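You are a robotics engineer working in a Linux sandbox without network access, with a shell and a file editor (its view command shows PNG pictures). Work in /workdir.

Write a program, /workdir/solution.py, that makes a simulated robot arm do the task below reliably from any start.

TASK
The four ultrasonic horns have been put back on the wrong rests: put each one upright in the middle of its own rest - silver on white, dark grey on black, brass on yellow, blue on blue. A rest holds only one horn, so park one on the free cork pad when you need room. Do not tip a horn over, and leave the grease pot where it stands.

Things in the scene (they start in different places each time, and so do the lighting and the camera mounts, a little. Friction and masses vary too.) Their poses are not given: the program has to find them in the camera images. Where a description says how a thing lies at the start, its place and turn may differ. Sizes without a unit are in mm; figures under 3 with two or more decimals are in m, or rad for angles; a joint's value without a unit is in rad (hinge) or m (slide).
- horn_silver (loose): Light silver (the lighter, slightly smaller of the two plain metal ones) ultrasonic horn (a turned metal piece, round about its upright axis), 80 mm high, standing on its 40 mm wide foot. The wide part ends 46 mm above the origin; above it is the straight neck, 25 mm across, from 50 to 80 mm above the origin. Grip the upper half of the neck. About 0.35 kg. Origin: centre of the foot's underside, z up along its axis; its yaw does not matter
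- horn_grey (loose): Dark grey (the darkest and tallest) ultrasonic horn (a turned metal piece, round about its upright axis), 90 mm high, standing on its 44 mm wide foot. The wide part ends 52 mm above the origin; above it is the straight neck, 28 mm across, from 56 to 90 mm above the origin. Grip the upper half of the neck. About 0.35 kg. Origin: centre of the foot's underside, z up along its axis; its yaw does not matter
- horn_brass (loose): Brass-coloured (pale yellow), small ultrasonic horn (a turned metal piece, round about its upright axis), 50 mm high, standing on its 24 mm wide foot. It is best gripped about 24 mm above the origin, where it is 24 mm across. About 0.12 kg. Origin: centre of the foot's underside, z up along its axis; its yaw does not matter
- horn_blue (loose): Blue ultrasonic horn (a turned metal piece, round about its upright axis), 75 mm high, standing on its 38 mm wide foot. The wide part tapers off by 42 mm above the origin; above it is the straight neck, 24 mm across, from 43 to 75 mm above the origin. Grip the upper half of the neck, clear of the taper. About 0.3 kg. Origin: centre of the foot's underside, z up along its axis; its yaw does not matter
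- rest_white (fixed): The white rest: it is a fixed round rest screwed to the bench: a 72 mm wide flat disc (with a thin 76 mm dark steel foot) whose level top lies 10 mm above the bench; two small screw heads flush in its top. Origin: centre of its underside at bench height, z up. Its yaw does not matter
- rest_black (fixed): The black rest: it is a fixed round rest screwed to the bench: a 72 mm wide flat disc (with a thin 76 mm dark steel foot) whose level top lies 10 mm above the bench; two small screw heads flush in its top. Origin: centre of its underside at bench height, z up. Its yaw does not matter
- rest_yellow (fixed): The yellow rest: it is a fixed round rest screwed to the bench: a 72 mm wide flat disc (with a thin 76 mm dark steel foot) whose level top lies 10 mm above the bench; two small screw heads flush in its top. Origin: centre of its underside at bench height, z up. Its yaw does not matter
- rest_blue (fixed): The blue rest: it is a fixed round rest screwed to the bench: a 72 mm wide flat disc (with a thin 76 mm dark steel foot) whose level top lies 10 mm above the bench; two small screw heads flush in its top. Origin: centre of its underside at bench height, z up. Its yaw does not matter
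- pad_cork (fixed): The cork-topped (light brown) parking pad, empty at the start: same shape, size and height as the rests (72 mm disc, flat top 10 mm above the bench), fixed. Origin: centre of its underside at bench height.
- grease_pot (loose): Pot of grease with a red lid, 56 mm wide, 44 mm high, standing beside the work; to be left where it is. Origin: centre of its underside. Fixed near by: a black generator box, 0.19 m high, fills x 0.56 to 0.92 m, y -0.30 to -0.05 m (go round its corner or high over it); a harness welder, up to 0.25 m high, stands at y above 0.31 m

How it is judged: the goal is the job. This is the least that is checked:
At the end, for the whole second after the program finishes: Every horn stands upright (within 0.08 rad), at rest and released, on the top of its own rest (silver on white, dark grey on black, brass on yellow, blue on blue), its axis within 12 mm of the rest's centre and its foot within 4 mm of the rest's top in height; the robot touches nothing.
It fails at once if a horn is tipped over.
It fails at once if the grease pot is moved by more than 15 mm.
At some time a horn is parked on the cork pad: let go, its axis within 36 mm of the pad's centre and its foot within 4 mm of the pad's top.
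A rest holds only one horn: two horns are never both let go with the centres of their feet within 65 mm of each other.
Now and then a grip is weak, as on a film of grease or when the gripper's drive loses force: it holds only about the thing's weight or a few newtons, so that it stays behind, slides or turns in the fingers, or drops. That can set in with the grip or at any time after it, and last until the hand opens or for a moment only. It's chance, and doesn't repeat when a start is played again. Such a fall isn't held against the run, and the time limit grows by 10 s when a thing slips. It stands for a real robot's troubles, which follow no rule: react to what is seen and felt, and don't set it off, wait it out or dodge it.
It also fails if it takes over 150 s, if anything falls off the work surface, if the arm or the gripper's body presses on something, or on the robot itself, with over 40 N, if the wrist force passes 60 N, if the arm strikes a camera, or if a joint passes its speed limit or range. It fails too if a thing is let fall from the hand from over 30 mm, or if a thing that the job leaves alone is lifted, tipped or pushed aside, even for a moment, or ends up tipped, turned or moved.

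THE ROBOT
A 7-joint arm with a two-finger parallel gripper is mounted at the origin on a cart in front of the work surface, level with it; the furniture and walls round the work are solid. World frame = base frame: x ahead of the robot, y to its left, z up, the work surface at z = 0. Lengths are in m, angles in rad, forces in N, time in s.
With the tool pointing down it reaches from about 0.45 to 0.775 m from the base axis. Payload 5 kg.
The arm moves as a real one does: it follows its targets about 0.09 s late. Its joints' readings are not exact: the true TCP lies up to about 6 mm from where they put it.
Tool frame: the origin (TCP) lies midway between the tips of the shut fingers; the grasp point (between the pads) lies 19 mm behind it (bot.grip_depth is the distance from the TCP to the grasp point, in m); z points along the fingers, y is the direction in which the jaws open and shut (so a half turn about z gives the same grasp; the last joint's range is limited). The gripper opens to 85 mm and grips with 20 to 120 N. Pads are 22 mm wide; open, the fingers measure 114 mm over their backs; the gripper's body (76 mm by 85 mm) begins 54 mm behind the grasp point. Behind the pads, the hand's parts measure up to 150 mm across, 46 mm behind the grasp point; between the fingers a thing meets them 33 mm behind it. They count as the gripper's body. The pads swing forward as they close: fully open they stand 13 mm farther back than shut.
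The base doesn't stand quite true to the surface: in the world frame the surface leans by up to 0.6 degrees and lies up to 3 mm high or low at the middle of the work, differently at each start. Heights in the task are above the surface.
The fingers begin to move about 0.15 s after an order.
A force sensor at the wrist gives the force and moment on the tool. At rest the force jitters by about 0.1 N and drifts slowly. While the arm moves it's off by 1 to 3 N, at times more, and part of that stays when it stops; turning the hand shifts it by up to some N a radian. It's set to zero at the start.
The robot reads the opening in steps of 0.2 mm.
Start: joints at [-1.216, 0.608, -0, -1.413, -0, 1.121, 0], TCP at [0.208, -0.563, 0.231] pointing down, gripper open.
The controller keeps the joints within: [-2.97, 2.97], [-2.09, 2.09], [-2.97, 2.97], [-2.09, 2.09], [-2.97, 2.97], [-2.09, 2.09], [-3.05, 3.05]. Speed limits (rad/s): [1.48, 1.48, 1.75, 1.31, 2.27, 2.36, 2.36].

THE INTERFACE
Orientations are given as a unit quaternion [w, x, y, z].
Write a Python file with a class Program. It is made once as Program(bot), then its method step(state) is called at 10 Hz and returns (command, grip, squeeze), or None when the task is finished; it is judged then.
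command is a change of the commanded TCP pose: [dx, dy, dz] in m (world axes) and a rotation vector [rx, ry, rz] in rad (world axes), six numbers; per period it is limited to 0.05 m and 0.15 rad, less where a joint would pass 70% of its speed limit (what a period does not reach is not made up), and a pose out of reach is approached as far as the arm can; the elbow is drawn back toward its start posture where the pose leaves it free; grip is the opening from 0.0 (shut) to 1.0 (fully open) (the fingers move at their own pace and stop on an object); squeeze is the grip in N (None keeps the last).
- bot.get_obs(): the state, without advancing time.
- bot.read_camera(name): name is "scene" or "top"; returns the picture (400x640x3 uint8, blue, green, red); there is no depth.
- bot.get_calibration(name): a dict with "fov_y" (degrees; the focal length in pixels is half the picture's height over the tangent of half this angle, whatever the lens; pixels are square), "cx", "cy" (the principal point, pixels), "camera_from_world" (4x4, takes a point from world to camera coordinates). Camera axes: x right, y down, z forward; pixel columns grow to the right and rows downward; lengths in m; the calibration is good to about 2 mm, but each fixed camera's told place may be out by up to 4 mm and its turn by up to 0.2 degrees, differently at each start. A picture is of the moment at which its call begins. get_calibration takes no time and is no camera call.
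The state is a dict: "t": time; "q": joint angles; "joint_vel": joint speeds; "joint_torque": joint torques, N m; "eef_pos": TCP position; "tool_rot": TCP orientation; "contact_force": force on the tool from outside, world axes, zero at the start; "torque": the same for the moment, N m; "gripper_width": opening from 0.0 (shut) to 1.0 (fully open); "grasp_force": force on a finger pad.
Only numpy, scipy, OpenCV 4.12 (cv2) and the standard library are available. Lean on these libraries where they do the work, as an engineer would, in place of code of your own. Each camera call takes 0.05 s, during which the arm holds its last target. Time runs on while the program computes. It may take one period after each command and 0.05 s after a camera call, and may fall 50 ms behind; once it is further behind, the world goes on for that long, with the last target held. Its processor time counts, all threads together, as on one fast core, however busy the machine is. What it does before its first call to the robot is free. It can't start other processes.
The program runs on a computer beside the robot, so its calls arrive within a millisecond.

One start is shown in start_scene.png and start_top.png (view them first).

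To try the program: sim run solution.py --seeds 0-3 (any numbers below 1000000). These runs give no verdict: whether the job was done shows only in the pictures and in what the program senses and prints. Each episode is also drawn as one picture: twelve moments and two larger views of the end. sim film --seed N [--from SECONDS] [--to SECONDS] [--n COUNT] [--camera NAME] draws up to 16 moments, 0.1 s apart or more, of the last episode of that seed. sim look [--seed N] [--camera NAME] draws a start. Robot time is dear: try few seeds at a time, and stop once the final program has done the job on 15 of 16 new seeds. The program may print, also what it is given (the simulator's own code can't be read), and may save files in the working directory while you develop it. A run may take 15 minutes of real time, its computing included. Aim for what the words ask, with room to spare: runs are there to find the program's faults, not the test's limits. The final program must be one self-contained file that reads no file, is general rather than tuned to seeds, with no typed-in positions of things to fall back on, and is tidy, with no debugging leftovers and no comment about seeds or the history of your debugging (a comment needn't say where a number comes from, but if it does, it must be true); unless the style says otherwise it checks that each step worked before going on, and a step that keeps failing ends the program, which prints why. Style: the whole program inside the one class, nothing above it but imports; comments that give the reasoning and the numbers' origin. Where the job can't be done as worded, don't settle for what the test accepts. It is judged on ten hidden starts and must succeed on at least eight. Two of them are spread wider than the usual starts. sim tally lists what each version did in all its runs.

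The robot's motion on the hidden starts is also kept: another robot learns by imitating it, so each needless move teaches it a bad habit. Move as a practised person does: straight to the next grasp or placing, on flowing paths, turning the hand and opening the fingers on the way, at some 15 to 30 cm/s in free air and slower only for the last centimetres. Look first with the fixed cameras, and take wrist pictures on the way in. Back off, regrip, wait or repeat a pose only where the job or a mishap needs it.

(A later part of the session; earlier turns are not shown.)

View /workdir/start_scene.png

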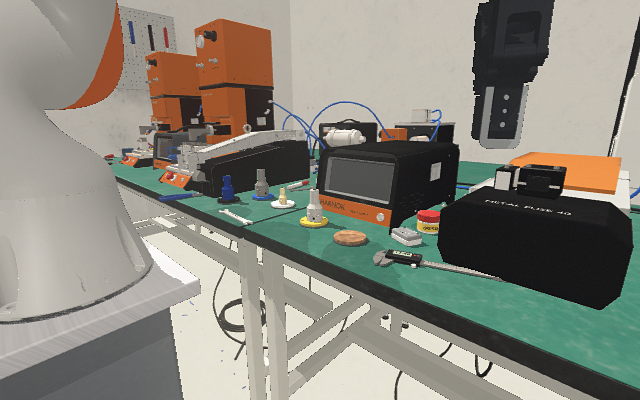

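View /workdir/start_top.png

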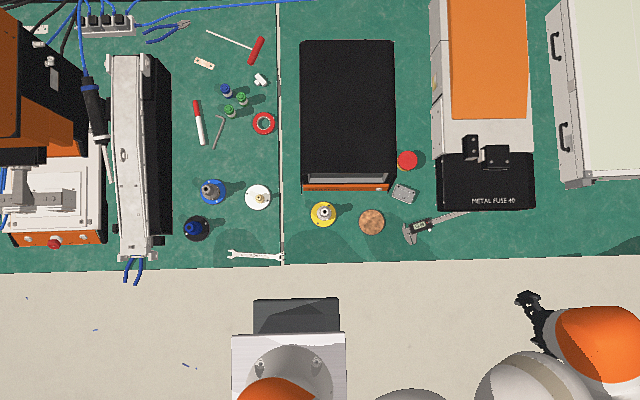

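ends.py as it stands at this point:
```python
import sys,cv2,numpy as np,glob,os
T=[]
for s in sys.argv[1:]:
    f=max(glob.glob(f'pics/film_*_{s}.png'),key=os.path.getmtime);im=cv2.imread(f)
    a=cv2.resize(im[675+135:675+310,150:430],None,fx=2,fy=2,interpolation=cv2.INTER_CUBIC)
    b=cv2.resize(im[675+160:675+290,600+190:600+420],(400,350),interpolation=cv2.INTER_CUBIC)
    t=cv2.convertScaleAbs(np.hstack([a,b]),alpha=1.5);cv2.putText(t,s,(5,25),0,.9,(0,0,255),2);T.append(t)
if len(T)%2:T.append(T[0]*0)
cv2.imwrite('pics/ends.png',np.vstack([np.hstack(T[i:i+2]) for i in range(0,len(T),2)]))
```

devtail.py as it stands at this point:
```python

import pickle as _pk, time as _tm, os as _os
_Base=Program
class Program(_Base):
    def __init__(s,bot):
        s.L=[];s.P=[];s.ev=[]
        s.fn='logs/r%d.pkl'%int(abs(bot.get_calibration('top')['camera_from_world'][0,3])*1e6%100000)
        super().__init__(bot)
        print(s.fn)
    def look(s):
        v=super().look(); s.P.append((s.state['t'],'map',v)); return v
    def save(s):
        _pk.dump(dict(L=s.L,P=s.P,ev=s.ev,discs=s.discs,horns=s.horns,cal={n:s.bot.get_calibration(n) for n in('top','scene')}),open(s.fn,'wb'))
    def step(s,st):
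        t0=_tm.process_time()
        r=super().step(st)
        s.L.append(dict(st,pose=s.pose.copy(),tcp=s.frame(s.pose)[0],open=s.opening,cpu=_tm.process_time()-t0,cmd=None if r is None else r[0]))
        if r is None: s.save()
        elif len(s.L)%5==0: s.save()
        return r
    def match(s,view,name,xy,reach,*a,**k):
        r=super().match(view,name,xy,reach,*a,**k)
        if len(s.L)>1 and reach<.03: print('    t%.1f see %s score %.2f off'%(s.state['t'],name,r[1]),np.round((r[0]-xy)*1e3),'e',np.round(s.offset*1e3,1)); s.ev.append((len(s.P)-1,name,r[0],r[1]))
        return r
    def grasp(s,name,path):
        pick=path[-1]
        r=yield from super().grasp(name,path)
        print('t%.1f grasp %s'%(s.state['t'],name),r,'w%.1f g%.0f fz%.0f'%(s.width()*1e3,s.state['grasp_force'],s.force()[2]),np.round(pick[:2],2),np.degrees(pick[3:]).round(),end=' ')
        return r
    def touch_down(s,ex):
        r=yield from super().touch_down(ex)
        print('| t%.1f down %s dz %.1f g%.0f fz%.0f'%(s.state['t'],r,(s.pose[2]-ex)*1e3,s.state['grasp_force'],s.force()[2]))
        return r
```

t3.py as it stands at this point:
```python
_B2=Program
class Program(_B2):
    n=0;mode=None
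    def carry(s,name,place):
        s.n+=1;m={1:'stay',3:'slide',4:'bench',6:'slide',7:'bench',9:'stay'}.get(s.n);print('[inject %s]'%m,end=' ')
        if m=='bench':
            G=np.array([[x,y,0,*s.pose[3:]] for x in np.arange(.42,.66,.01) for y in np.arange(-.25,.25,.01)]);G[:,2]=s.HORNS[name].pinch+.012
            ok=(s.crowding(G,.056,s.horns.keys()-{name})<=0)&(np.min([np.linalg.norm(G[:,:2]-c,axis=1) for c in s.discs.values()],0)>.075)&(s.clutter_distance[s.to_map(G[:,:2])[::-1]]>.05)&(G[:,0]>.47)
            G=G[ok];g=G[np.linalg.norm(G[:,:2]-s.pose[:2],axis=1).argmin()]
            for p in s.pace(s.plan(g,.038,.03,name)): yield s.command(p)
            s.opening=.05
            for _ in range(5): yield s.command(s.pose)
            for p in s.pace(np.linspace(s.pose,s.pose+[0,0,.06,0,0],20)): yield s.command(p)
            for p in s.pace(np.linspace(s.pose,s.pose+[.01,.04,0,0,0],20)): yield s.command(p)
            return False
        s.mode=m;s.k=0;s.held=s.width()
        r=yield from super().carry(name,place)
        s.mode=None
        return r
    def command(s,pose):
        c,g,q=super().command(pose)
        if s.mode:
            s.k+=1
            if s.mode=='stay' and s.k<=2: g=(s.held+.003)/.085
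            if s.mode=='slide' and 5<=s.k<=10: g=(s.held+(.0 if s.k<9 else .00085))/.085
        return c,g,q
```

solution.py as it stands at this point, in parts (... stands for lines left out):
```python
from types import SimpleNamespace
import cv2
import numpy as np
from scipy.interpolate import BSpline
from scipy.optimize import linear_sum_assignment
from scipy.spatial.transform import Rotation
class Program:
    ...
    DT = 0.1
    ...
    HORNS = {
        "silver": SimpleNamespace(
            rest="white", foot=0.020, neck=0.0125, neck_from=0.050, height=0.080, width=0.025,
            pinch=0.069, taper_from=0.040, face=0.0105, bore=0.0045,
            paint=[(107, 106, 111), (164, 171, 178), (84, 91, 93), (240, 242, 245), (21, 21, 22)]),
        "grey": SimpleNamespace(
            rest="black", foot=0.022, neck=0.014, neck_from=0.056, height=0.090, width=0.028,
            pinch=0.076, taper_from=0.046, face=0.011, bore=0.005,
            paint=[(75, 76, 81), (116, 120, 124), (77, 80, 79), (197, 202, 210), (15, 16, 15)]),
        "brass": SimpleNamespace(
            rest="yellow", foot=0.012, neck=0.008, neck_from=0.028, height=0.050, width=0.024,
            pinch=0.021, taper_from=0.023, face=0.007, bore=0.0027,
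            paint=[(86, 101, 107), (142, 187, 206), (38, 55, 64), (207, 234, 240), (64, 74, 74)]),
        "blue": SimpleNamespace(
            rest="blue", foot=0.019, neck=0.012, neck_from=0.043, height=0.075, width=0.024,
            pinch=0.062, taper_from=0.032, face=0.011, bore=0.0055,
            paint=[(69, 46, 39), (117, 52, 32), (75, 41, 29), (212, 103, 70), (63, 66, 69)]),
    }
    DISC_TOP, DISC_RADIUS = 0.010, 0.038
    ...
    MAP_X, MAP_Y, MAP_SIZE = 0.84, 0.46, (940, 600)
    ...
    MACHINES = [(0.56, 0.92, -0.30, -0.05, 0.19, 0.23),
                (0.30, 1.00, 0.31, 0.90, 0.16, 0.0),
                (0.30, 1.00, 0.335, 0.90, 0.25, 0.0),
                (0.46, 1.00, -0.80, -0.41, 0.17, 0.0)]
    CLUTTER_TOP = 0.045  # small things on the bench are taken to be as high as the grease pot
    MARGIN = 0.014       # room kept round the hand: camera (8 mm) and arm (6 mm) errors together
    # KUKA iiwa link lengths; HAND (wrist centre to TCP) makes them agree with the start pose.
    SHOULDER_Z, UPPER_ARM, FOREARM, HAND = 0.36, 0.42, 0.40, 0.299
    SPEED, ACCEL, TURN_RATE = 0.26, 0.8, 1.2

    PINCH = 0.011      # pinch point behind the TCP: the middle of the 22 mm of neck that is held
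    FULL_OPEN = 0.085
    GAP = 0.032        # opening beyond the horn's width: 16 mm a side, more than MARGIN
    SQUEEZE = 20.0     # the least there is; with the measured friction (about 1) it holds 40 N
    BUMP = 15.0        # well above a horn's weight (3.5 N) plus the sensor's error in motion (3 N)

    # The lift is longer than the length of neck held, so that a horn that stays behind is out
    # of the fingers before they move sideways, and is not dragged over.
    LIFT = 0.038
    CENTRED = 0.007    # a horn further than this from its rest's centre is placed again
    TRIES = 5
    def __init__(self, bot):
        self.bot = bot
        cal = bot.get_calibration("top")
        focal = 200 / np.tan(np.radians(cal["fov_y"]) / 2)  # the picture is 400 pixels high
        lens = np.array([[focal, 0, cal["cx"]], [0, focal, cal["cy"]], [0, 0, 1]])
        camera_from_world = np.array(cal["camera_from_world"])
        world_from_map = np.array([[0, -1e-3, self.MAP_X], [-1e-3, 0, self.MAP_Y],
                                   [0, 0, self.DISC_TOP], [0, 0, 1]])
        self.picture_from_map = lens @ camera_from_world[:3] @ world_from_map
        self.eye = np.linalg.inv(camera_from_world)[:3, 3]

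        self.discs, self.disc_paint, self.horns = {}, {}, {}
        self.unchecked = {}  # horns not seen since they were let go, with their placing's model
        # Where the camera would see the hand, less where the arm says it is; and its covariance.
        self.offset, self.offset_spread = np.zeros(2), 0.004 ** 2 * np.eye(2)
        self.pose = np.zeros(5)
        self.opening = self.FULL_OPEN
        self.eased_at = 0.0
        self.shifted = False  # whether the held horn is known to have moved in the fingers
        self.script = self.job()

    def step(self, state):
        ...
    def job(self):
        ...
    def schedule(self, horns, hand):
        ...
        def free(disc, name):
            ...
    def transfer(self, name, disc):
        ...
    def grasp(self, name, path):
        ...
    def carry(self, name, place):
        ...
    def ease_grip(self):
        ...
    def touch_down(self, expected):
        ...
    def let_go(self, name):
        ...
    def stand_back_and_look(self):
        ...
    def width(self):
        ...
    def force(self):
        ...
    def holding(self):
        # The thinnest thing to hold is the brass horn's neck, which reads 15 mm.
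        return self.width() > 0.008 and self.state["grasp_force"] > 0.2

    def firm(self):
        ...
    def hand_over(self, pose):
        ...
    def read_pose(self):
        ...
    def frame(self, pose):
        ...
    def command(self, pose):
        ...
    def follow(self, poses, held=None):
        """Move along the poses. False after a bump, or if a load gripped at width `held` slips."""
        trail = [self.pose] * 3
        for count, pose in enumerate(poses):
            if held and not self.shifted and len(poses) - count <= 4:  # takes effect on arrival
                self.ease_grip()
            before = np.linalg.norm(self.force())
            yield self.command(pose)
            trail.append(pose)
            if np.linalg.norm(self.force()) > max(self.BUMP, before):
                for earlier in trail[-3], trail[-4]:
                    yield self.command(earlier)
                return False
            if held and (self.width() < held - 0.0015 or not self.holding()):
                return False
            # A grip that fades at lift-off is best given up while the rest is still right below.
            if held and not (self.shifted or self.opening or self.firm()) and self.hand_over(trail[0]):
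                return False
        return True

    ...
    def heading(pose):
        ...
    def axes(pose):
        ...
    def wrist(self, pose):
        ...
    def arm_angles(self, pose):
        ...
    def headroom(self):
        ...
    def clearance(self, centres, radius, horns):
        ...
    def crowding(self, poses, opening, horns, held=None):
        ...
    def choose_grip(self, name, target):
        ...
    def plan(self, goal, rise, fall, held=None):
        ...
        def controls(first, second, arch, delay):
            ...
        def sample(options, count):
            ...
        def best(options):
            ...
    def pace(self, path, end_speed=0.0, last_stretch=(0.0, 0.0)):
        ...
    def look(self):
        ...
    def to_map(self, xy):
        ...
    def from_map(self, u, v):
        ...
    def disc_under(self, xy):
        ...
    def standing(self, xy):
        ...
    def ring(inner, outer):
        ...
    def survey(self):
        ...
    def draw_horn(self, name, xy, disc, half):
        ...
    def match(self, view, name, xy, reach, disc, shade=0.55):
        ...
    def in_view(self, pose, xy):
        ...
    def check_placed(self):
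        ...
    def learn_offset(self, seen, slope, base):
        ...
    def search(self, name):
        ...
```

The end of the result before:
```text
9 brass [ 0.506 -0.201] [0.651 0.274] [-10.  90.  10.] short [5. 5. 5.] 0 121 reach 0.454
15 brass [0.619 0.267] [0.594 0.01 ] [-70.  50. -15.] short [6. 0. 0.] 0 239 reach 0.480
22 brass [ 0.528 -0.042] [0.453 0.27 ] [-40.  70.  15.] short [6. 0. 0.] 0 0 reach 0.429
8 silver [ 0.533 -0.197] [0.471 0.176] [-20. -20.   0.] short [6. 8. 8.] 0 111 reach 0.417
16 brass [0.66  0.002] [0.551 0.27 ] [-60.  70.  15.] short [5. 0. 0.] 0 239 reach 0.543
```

```bash
cd /workdir; sed -n 100,275p solution.py; awk 'length>110' solution.py; sim run solution.py --seeds 200-207 | grep -v "drawn\|printed:"; python3 ends.py $(seq 200 207)
```

View /workdir/pics/ends.png

```text

    def step(self, state):
        self.state = state
        try:
            return next(self.script, None)
        except RuntimeError as why:
            print("Stopped:", why)
            return None

    # ---------------------------------------------------------------------------- the job

    def job(self):
        self.read_pose()
        self.survey()
        for _ in range(14):  # six moves at most, and as many again for checks and corrections
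            _, move = self.schedule(self.horns, self.pose[:2])
            if move:
                yield from self.transfer(*move)
            elif self.unchecked:
                yield from self.stand_back_and_look()
            else:
                print("Every horn stands in the middle of its own rest.")
                return
        raise RuntimeError("the horns keep ending up off the middle of their rests")

    def schedule(self, horns, hand):
        """The cost of the cheapest order of moves from this arrangement, and its first move."""
        def free(disc, name):
            # Two horns must never stand within 65 mm of each other.
            return all(np.linalg.norm(xy - self.discs[disc]) > 0.07
                       for other, xy in horns.items() if other != name)

        wrong = [name for name, xy in horns.items()
                 if np.linalg.norm(xy - self.discs[self.HORNS[name].rest]) > self.CENTRED]
        if not wrong:
            return 0.0, None
        moves = ([(name, self.HORNS[name].rest) for name in wrong if free(self.HORNS[name].rest, name)]
                 or [(name, "cork") for name in wrong
                     if free("cork", name) and self.disc_under(horns[name]) != "cork"])
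        if not moves:
            raise RuntimeError("no rest is free, and neither is the cork pad")
        options = []
        for name, disc in moves:
            start, goal = horns[name], self.discs[disc]
            line = np.linspace(start, goal, 30)
            # A carry with a horn in its way has to go round or over, so it counts double.
            blocked = any(np.linalg.norm(line - xy, axis=1).min() < 0.05
                          for other, xy in horns.items() if other != name)
            cost = np.linalg.norm(start - hand) + (1 + blocked) * np.linalg.norm(goal - start)
            options.append((cost + self.schedule({**horns, name: goal}, goal)[0], (name, disc)))
        return min(options)

    def transfer(self, name, disc):
        """Move one horn onto a disc, and go after it again if the grip fails on the way."""
        horn = self.HORNS[name]
        stayed = False
        for _ in range(self.TRIES):
            self.unchecked.pop(name, None)
            self.opening = horn.width + self.GAP
            if not stayed:
                pick, place = self.choose_grip(name, self.discs[disc])
                # Come straight down from where the fingertips are 24 mm above the horn.
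                path = self.plan(pick, self.headroom(), horn.height - horn.pinch + 0.035)
            else:
                path = np.linspace(self.pose, pick, 40)
            gripped = yield from self.grasp(name, path)

            if gripped and self.firm():
                # The jaws centre the horn across them, but along the pads it stays where it was
                # gripped. So it will be seen to land at slope @ offset + stick_out + place.
                along = np.outer(self.heading(place), self.heading(pick))
                slope, stick_out = np.eye(2) - along, along @ (self.horns[name] - self.pose[:2])
                place[:2] = self.discs[disc] - slope @ self.offset - stick_out
                if (yield from self.carry(name, place)) and (yield from self.touch_down(place[2])):
                    yield from self.let_go(name)
                    self.horns[name] = self.discs[disc]
                    self.unchecked[name] = slope, stick_out + place[:2]
                    self.check_placed()
                    return

            print(f"{self.state['t']:.1f} s: no sound hold on the {name} horn")
            stayed = gripped and self.hand_over(pick)
            if gripped and not stayed:
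                self.horns[name] = self.pose[:2] + self.offset
            elif stayed and self.holding() and self.pose[2] > pick[2] + 0.002:
                # It may be off its rest, so put it back before opening.
                back = np.linspace(self.pose, np.r_[pick[:2], self.pose[2:]], 20)
                yield from self.follow(self.pace(back))
                yield from self.touch_down(pick[2])
            yield from self.let_go(name)
            # A horn that stayed behind is right below the hand; any other has to be looked for.
            if not stayed:
                self.unchecked[name] = None
                yield from self.stand_back_and_look()
                if np.linalg.norm(self.horns[name] - self.discs[disc]) <= self.CENTRED:
                    return
        raise RuntimeError(f"the {name} horn could not be moved in {self.TRIES} tries")

    def grasp(self, name, path):
        """Follow the path and close the fingers; whether they then hold something of the right width."""
        horn = self.HORNS[name]
        poses = self.pace(path, last_stretch=(0.015, 0.08))
        if not (yield from self.follow(poses[:-1])):
            return False
        self.opening = 0.0  # the fingers start 0.15 s late: by then the arm has arrived
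        yield self.command(poses[-1])
        self.check_placed()
        for _ in range(10):
            before = self.width()
            yield self.command(self.pose)
            if before < horn.width + self.GAP / 2 and abs(before - self.width()) < 0.0005:
                break
        self.read_pose()
        # The pads give, so a sound grip reads 1 to 3.5 mm less than the horn's width.
        return -0.005 < self.width() - horn.width < 0.003

    def carry(self, name, place):
        """Bring the held horn over its place; False if it stays behind or is lost."""
        start, self.shifted = self.pose, False
        rise, spare = self.LIFT, 0.02  # the spare height allows for a slide that went unfelt
        for _ in range(self.TRIES):
            held = self.width()
            self.opening = 0.0
            path = self.plan(place + [0, 0, spare, 0, 0], rise, 0.01, held=name)
            if (yield from self.follow(self.pace(path, end_speed=0.04), held)):
                return True
            self.opening, self.shifted = 0.0, True
            for _ in range(2):
                yield self.command(self.pose)
            if not self.holding() or self.hand_over(start):
                return False
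            # It is still in the fingers but may hang lower by as much as its neck: go on higher up.
            print(f"{self.state['t']:.1f} s: the {name} horn has shifted in the fingers")
            rise, spare = 0.025, 0.045
        raise RuntimeError(f"the {name} horn cannot be carried to its place")

    def ease_grip(self):
        """Relax the grip towards 9 N for setting down, and tell whether it is light enough.

        Arm and rest are stiff (25 N/mm measured) and a full grip does not slide below 50 N, so
        2 mm of overshoot would come near the wrist's limit. A light grip still holds five times
        the weight, and slides at about 25 N.
        """
        excess = self.state["grasp_force"] - 9.0
        # Measured, the pads shed up to 55 N per mm in the first step (the width's 0.2 mm steps add
        # to that one) and 25 N per mm after it. A step takes up to 0.4 s to show in the force.
        due = self.state["t"] > self.eased_at + 0.45
        if due and (excess > 2 or (self.opening and excess < -3)):
            self.opening = self.opening + excess / 28e3 if self.opening else self.width() + excess / 55e3
            self.eased_at = self.state["t"]
        return excess < 8

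    def touch_down(self, expected):
        """Lower the horn until it is felt to stand; False if it is gone or meets nothing."""
        hanging = min(self.force()[2], 0.0)
        while self.force()[2] < hanging + 3.5:
            # The bench's lean and the arm's error stay within 15 mm between two rests.
            if not self.holding() or self.pose[2] < expected - 0.015:
                return False
            # 4 cm/s, slowing to 1.2 cm/s where the rest is due. A horn that has shifted may wedge
            # instead of sliding; then, as with a firm grip, only a crawl keeps the force low.
            if not self.shifted and self.ease_grip():
                drop = np.clip((self.pose[2] - expected - 0.002) / 2, 0.0012, 0.004)
            else:
                drop = 0.0008
            yield self.command(self.pose - [0, 0, drop, 0, 0])
        return True

    def let_go(self, name):
        self.opening = self.HORNS[name].width + self.GAP
        for _ in range(15):
            if self.width() > self.HORNS[name].width + 0.003:
                return
            yield self.command(self.pose)
        raise RuntimeError("the fingers do not open")

seed 200: ran (29.54 s, 0.34 s of it while the program computed)
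  peaks (forces smoothed over 0.04 s; joint_speed as a share of its limit): {'wrist_N': 36.49, 'joint_speed': 0.57}
    Every horn stands in the middle of its own rest.
seed 201: ran (29.91 s, 0.36 s of it while the program computed)
  peaks (forces smoothed over 0.04 s; joint_speed as a share of its limit): {'wrist_N': 26.53, 'joint_speed': 0.56}
    Every horn stands in the middle of its own rest.
seed 202: ran (35.93 s, 0.38 s of it while the program computed)
  peaks (forces smoothed over 0.04 s; joint_speed as a share of its limit): {'wrist_N': 29.06, 'joint_speed': 0.57}
    9.1 s: no sound hold on the grey horn
    Every horn stands in the middle of its own rest.
seed 203: ran (37.45 s, 0.4 s of it while the program computed)
  peaks (forces smoothed over 0.04 s; joint_speed as a share of its limit): {'wrist_N': 30.02, 'joint_speed': 0.55}
    Every horn stands in the middle of its own rest.
seed 204: stopped at 15.50 s: the force at the wrist passed 60 N (15.5 s, 0.63 s of it while the program computed)
  peaks (forces smoothed over 0.04 s; joint_speed as a share of its limit): {'wrist_N': 64.02, 'joint_speed': 0.45}
    14.9 s: no sound hold on the silver horn
seed 205: ran (32.17 s, 0.28 s of it while the program computed)
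  peaks (forces smoothed over 0.04 s; joint_speed as a share of its limit): {'wrist_N': 30.36, 'joint_speed': 0.57}
    9.6 s: no sound hold on the silver horn
    Every horn stands in the middle of its own rest.
seed 206: ran (37.43 s, 0.38 s of it while the program computed)
  peaks (forces smoothed over 0.04 s; joint_speed as a share of its limit): {'wrist_N': 27.49, 'joint_speed': 0.57}
    Every horn stands in the middle of its own rest.
seed 207: ran (31.04 s, 0.39 s of it while the program computed)
  peaks (forces smoothed over 0.04 s; joint_speed as a share of its limit): {'wrist_N': 29.55, 'joint_speed': 0.58}
    9.8 s: no sound hold on the blue horn
    Every horn stands in the middle of its own rest.
8 run
```

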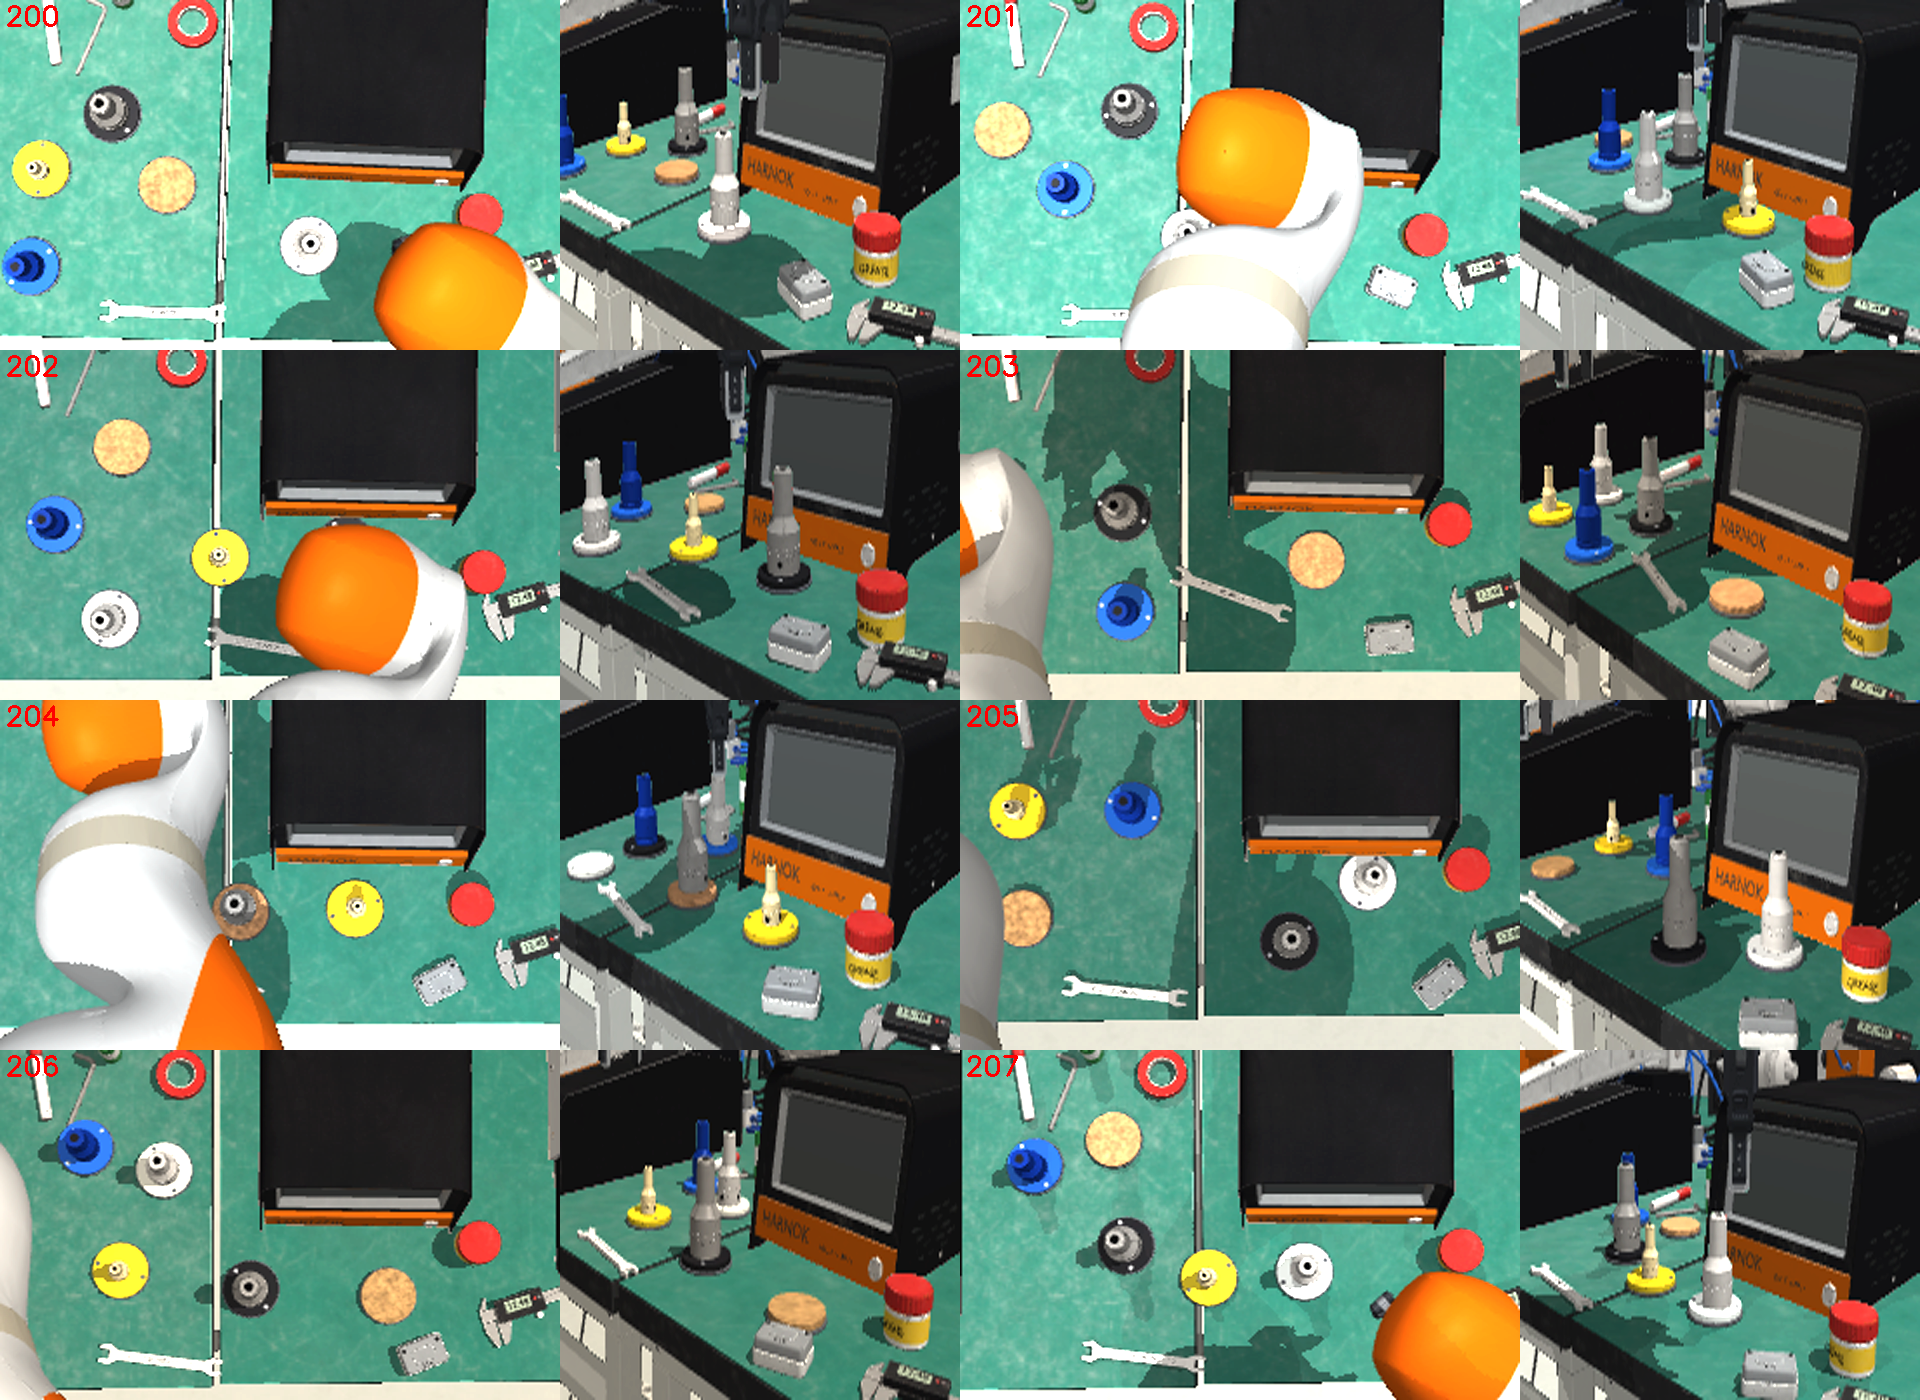

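```bash
cd /workdir; sim film --seed 204 --from 14.2 --to 15.5 --n 4 --camera scene; cp $(ls -t pics/*.png | head -1) pics/f4.png;  sim film --seed 204 --from 14.1 --to 15.5 --n 15 --camera scene; python3 - <<'E'
import cv2,glob,os,numpy as np
f=max(glob.glob('pics/part*204*.png'),key=os.path.getmtime);im=cv2.imread(f);print(im.shape,cv2.imread('pics/f4.png').shape)
T=[cv2.resize(im[r*225+70:r*225+115,c*300+120:c*300+150],None,fx=7,fy=7,interpolation=cv2.INTER_CUBIC) for r in range(4) for c in range(4) if im.shape[0]>r*225+115]
cv2.imwrite('pics/a.png',cv2.convertScaleAbs(np.vstack([np.hstack(T[:8]),np.hstack(T[8:16])]),alpha=2))
E
```

View /workdir/pics/a.png

```text
picture: /workdir/pics/part_1_204.png
picture: /workdir/pics/part_2_204.png
(900, 1200, 3) (900, 1200, 3)
```

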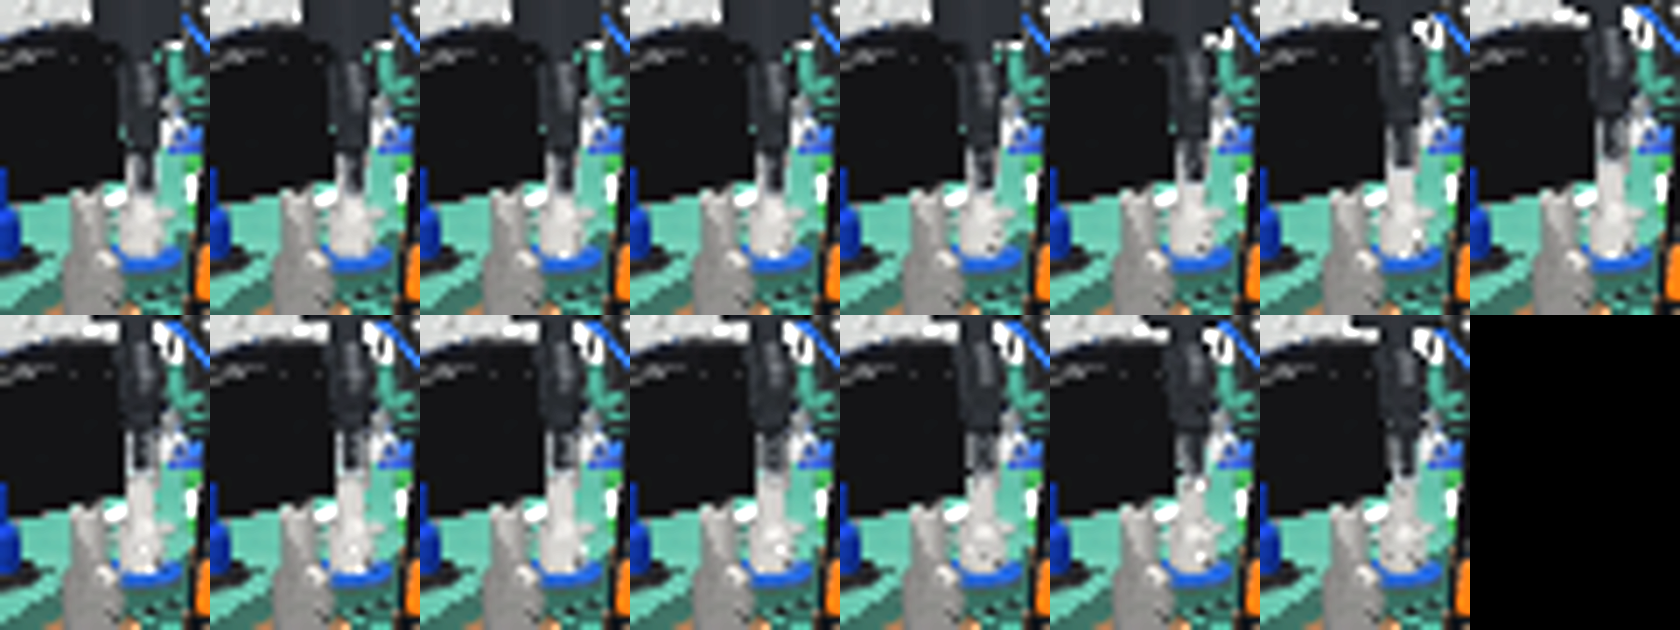

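```bash
cd /workdir; for t in 14.4 14.7 14.8 14.9 15.0 15.1 15.2 15.3 15.4 15.5; do f=$(sim film --seed 204 --from $t --to $t --n 1 --camera scene | awk '{print $2}'); cp $f pics/z$t.png; done; python3 - <<'E'
import cv2,glob,numpy as np
T=[]
for f in sorted(glob.glob('pics/z1*.png')):
    im=cv2.imread(f);k=im.shape[1]/300
    t=cv2.resize(im[int(74*k):int(112*k),int(128*k):int(150*k)],(352,608),interpolation=cv2.INTER_CUBIC);cv2.putText(t,f[6:10],(5,25),0,.8,(0,0,255),2);T.append(t)
print(im.shape)
cv2.imwrite('pics/a.png',cv2.convertScaleAbs(np.vstack([np.hstack(T[:5]),np.hstack(T[5:])]),alpha=2))
E
```

View /workdir/pics/a.png

```text
(450, 1200, 3)
```

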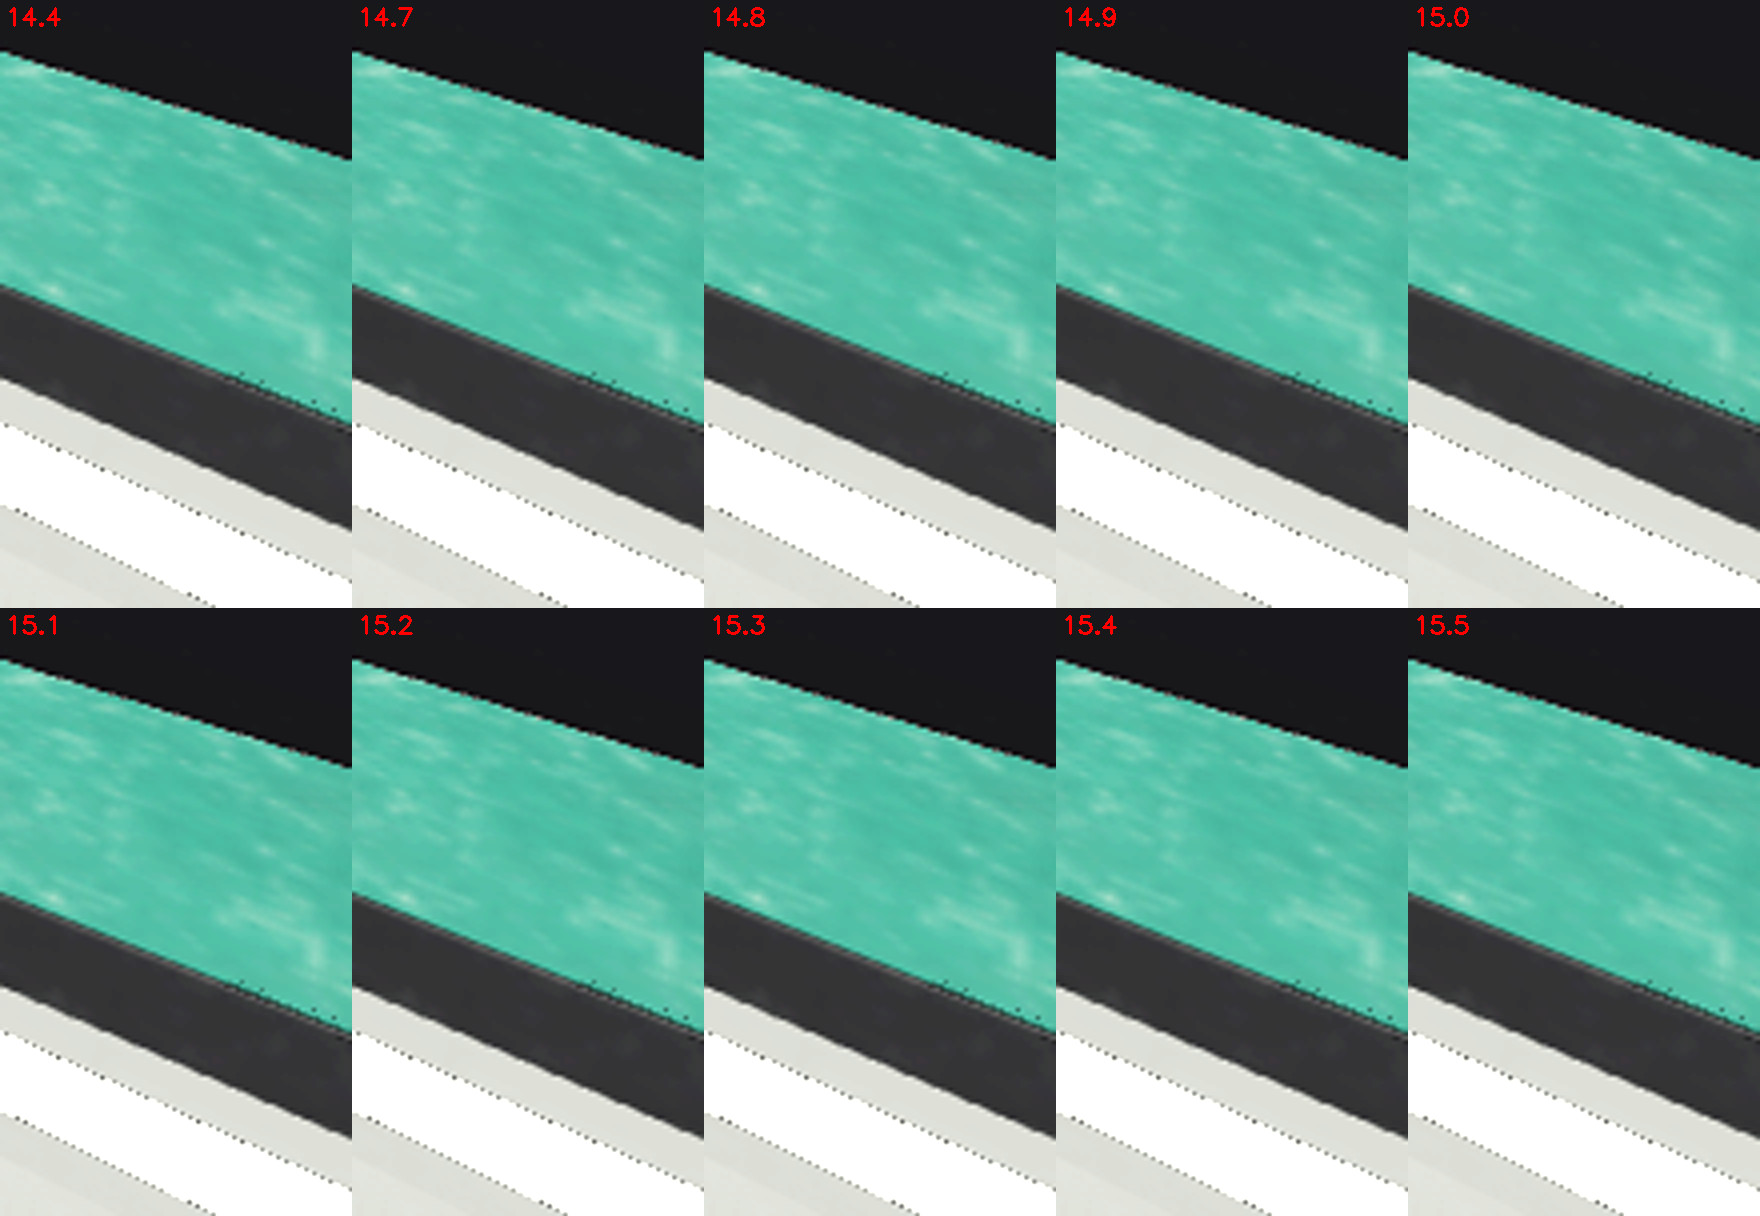

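```bash
cd /workdir; python3 - <<'E'
import cv2,glob,numpy as np
T=[]
for f in sorted(glob.glob('pics/z1*.png')):
    im=cv2.imread(f);k=2
    t=cv2.resize(im[int(74*k):int(112*k),int(128*k):int(150*k)],(352,608),interpolation=cv2.INTER_CUBIC);cv2.putText(t,f[6:10],(5,25),0,.8,(0,0,255),2);T.append(t)
cv2.imwrite('pics/a.png',cv2.convertScaleAbs(np.vstack([np.hstack(T[:5]),np.hstack(T[5:])]),alpha=2))
E
```

View /workdir/pics/a.png

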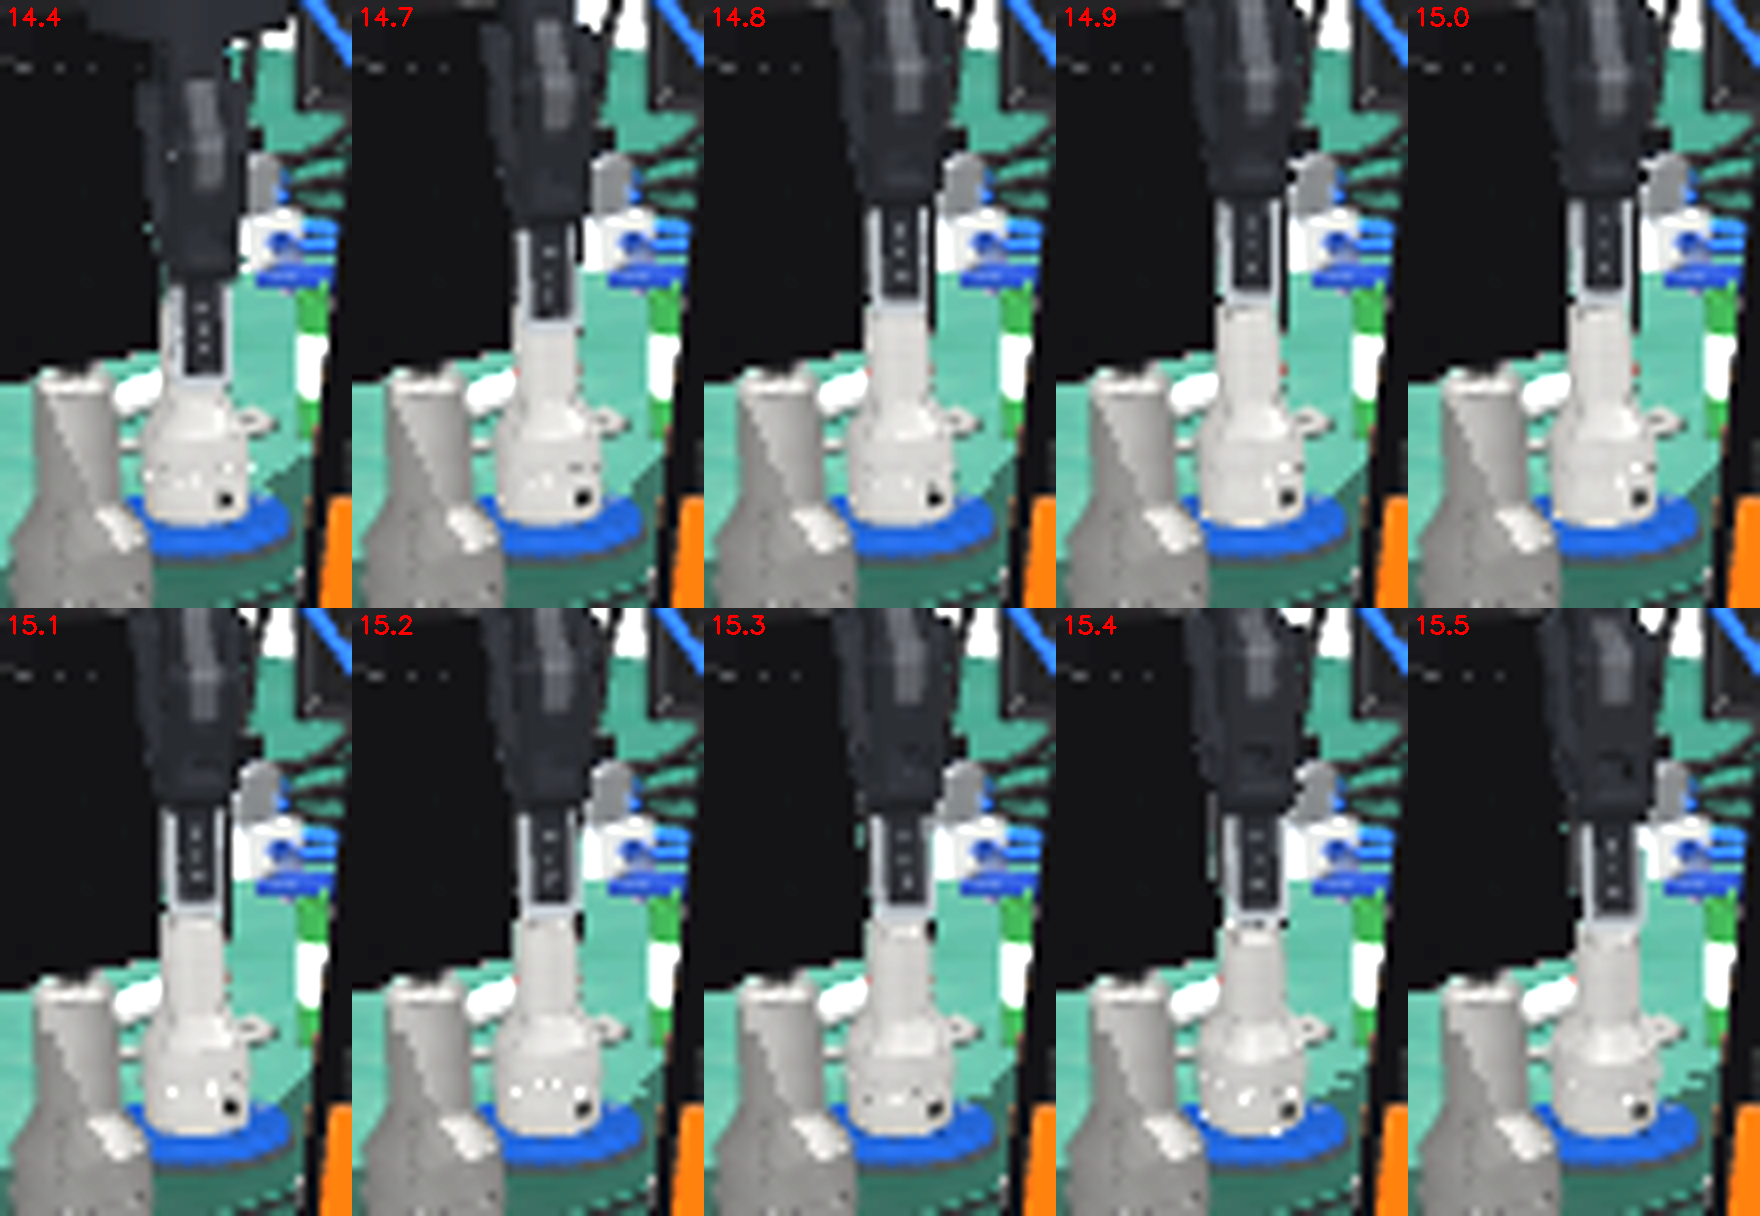

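```bash
cd /workdir; python3 - <<'E'
s=open('solution.py').read()
def rep(a,b):
    global s
    assert s.count(a)==1,a
    s=s.replace(a,b)
rep('''    SQUEEZE = 20.0 ''','''    # The fingers are sent only this far past the horn's width. That gives the full squeeze, but if
    # the horn slides out they do not shut on its top, from where they would drag it over.
    BITE = 0.007
    SQUEEZE = 20.0 ''')
rep("        self.eased_at = 0.0\n","        self.eased_at = None  # when the grip was last eased; None while it is at full squeeze\n")
rep('''        self.opening = 0.0  # the fingers start 0.15 s late: by then the arm has arrived
''','''        self.close_on(name)  # the fingers start 0.15 s late: by then the arm has arrived
''')
rep('''            held = self.width()
            self.opening = 0.0
''','''            held = self.width()
''')
rep('''            self.opening, self.shifted = 0.0, True
''','''            self.shifted = True
            self.close_on(name)
''')
rep("It is still in the fingers but may hang lower by as much as its neck: go on higher up.","It is still in the fingers but may hang by its very top: go on, higher up.")
rep("rise, spare = 0.025, 0.045","rise, spare = 0.02, 0.035")
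a=s.index("        # Measured, the pads shed");b=s.index("        return excess < 8")
s=s[:a]+'''        # Measured, the pads shed up to 55 N per mm in the first step (the width's 0.2 mm steps add
        # to that one) and 25 N per mm after it. Each step gets 0.4 s to show in the force.
        if self.eased_at is None:
            if excess > 2:
                self.opening, self.eased_at = self.width() + excess / 55e3, self.state["t"]
        elif self.state["t"] > self.eased_at + 0.35 and not -3 < excess < 2:
            self.opening, self.eased_at = self.opening + excess / 28e3, self.state["t"]
'''+s[b:]
rep('''    def ease_grip(self):''','''    def close_on(self, name):
        self.opening, self.eased_at = self.HORNS[name].width - self.BITE, None

    def ease_grip(self):''')
rep('''    def touch_down(self, expected):
        """Lower the horn until it is felt to stand; False if it is gone or meets nothing."""
''','''    def touch_down(self, expected, leeway=0.015):
        """Lower the horn until it is felt to stand; False if it is gone or meets nothing.

        The usual leeway covers the bench's lean and the arm's error between two rests.
        """
''')
rep('''            # The bench's lean and the arm's error stay within 15 mm between two rests.
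            if not self.holding() or self.pose[2] < expected - 0.015:''','''            if not self.holding() or self.pose[2] < expected - leeway:''')
rep("yield from self.touch_down(pick[2])","yield from self.touch_down(pick[2], leeway=0.0)")
rep('''    def let_go(self, name):
        self.opening = self.HORNS[name].width + self.GAP
        for _ in range(15):
            if self.width() > self.HORNS[name].width + 0.003:
''','''    def let_go(self, name, gap):
        """Open the fingers, and wait until they are `gap` wider than the horn."""
        self.opening = self.HORNS[name].width + self.GAP
        for _ in range(15):
            if self.width() > self.HORNS[name].width + gap:
''')
rep('''                    yield from self.let_go(name)
                    self.horns''','''                    yield from self.let_go(name, 0.003)
                    self.horns''')
rep('''            yield from self.let_go(name)
''','''            yield from self.let_go(name, self.GAP - 0.005)
''')
rep('''        # The thinnest thing to hold is the brass horn's neck, which reads 15 mm.
        return self.width() > 0.008 and self.state["grasp_force"] > 0.2''','''        # Even the weakest grips measured pressed with 2 N; empty pads read up to 0.2 N.
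        return self.state["grasp_force"] > 0.5''')
rep("len(poses) - count <= 4:","len(poses) - count <= 3:")
rep("if held and not (self.shifted or self.opening or self.firm()) and self.hand_over(trail[0]):","if held and not (self.shifted or self.eased_at or self.firm()) and self.hand_over(trail[0]):")
rep("for _ in range(14):  # six moves at most, and as many again for checks and corrections","for _ in range(14):  # the job takes five or six moves; the rest is for checks and corrections")
rep('''        Arm and rest are stiff (25 N/mm measured) and a full grip does not slide below 50 N, so
        2 mm of overshoot would come near the wrist's limit. A light grip still holds five times
        the weight, and slides at about 25 N.''','''        Arm and rest are stiff (25 N/mm measured) and a full grip holds on up to about 50 N, so
        2 mm of overshoot would come near the wrist's limit. A light grip still holds five times
        the weight, and slides at 20 to 30 N.''')
open('solution.py','w').write(s)
d=open('devtail.py').read().replace("touch_down(s,ex)","touch_down(s,ex,**k)").replace("touch_down(ex)","touch_down(ex,**k)");open('devtail.py','w').write(d)
E
cat > t3.py <<'E'
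_B2=Program
class Program(_B2):
    n=0;mode=None
    def carry(s,name,place):
        s.n+=1;m={1:'stay2',3:'stay3',5:'slide',6:'stay3',8:'slide'}.get(s.n);print('[inject %s]'%m,end=' ')
        s.mode=m;s.k=0;s.held=s.width()
        r=yield from super().carry(name,place)
        s.mode=None
        return r
    def command(s,pose):
        c,g,q=super().command(pose)
        if s.mode:
            s.k+=1
            if s.mode[:4]=='stay' and s.k<=int(s.mode[4]): g=(s.held+.002)/.085
            if s.mode=='slide' and 6<=s.k<=6: g=(s.held+.0015)/.085
        return c,g,q
E
cat solution.py devtail.py t3.py > dev.py; sim run dev.py --seeds 204,0,5 | grep -v "drawn\|see "
```

```text
seed 204: ran (21.41 s, 0.61 s of it while the program computed)
  peaks (forces smoothed over 0.04 s; joint_speed as a share of its limit): {'wrist_N': 28.76, 'joint_speed': 0.54}
  printed:
    logs/r81325.pkl
    t3.5 grasp grey True w24.9 g20 fz4 [ 0.49 -0.16] [-70.   0.] [inject stay2] 3.9 s: no sound hold on the grey horn
    | t4.1 down True dz 13.7 g21 fz12
    t5.2 grasp grey True w24.9 g20 fz5 [ 0.49 -0.16] [-70.   0.] [inject None] | t7.4 down True dz -1.3 g13 fz28
    t10.0 grasp brass True w22.6 g21 fz6 [0.45 0.18] [-60.   0.] [inject stay3] 10.4 s: no sound hold on the brass horn
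    t11.5 grasp brass True w22.6 g21 fz5 [0.45 0.18] [-60.   0.] [inject None] | t14.6 down True dz -2.5 g12 fz25
    t17.3 grasp silver True w22.4 g20 fz4 [0.63 0.08] [-40.   0.] [inject slide] 18.2 s: no sound hold on the silver horn
    Stopped: the silver horn is not to be seen upright near where it left the hand
seed 0: stopped at 22.05 s: the force at the wrist passed 60 N (22.05 s, 0.68 s of it while the program computed)
  peaks (forces smoothed over 0.04 s; joint_speed as a share of its limit): {'wrist_N': 60.62, 'joint_speed': 0.56}
  printed:
    logs/r63759.pkl
    t3.5 grasp brass True w22.2 g22 fz4 [ 0.46 -0.15] [-70.   0.] [inject stay2] 3.9 s: no sound hold on the brass horn
    | t4.1 down True dz 14.3 g21 fz12
    t5.2 grasp brass True w22.2 g23 fz4 [ 0.46 -0.15] [-70.   0.] [inject None] | t8.0 down True dz 1.1 g11 fz8
    t10.3 grasp grey True w25.1 g20 fz4 [0.47 0.14] [-70.   0.] [inject stay3] 10.7 s: no sound hold on the grey horn
    t11.8 grasp grey True w25.3 g20 fz6 [0.47 0.14] [-70.   0.] [inject None] | t14.6 down True dz -2.5 g12 fz12
    t17.5 grasp brass True w22.4 g22 fz3 [0.59 0.11] [-70.   0.] [inject slide] 18.4 s: no sound hold on the brass horn
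seed 5: ran (51.71 s, 1.06 s of it while the program computed)
  peaks (forces smoothed over 0.04 s; joint_speed as a share of its limit): {'wrist_N': 32.51, 'joint_speed': 0.55}
  printed:
    logs/r67372.pkl
    t4.1 grasp brass True w22.4 g23 fz4 [0.44 0.02] [-30.   0.] [inject stay2] 4.5 s: no sound hold on the brass horn
    | t4.7 down True dz 13.8 g22 fz12
    t5.8 grasp brass True w22.2 g23 fz5 [0.44 0.02] [-30.   0.] [inject None] | t8.5 down True dz -2.5 g13 fz18
    t11.8 grasp grey True w25.1 g20 fz4 [0.4  0.15] [0. 0.] [inject stay3] 12.2 s: no sound hold on the grey horn
    t13.3 grasp grey True w25.1 g20 fz6 [0.4  0.15] [0. 0.] [inject None] | t15.6 down True dz -2.5 g13 fz31
    t18.3 grasp brass True w22.2 g22 fz3 [ 0.52 -0.22] [0. 0.] [inject slide] 19.2 s: no sound hold on the brass horn
    t23.2 grasp brass True w22.2 g22 fz5 [ 0.51 -0.16] [0. 0.] [inject stay3] 23.6 s: no sound hold on the brass horn
    t24.7 grasp brass True w22.0 g22 fz4 [ 0.51 -0.16] [0. 0.] [inject None] | t27.4 down True dz 1.1 g11 fz8
    t29.7 grasp silver True w23.3 g20 fz3 [0.55 0.21] [0. 0.] [inject slide] 30.6 s: no sound hold on the silver horn
    t34.4 grasp silver True w23.1 g20 fz5 [0.54 0.14] [0. 0.] [inject None] | t37.7 down True dz -4.9 g14 fz29
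    t40.8 grasp blue True w23.1 g22 fz2 [0.61 0.12] [0. 0.] [inject None] | t42.9 down True dz -1.3 g11 fz22
    t46.2 grasp silver True w22.9 g20 fz3 [ 0.51 -0.22] [0. 0.] [inject None] | t48.9 down True dz 2.3 g12 fz13
    Every horn stands in the middle of its own rest.
3 run
```

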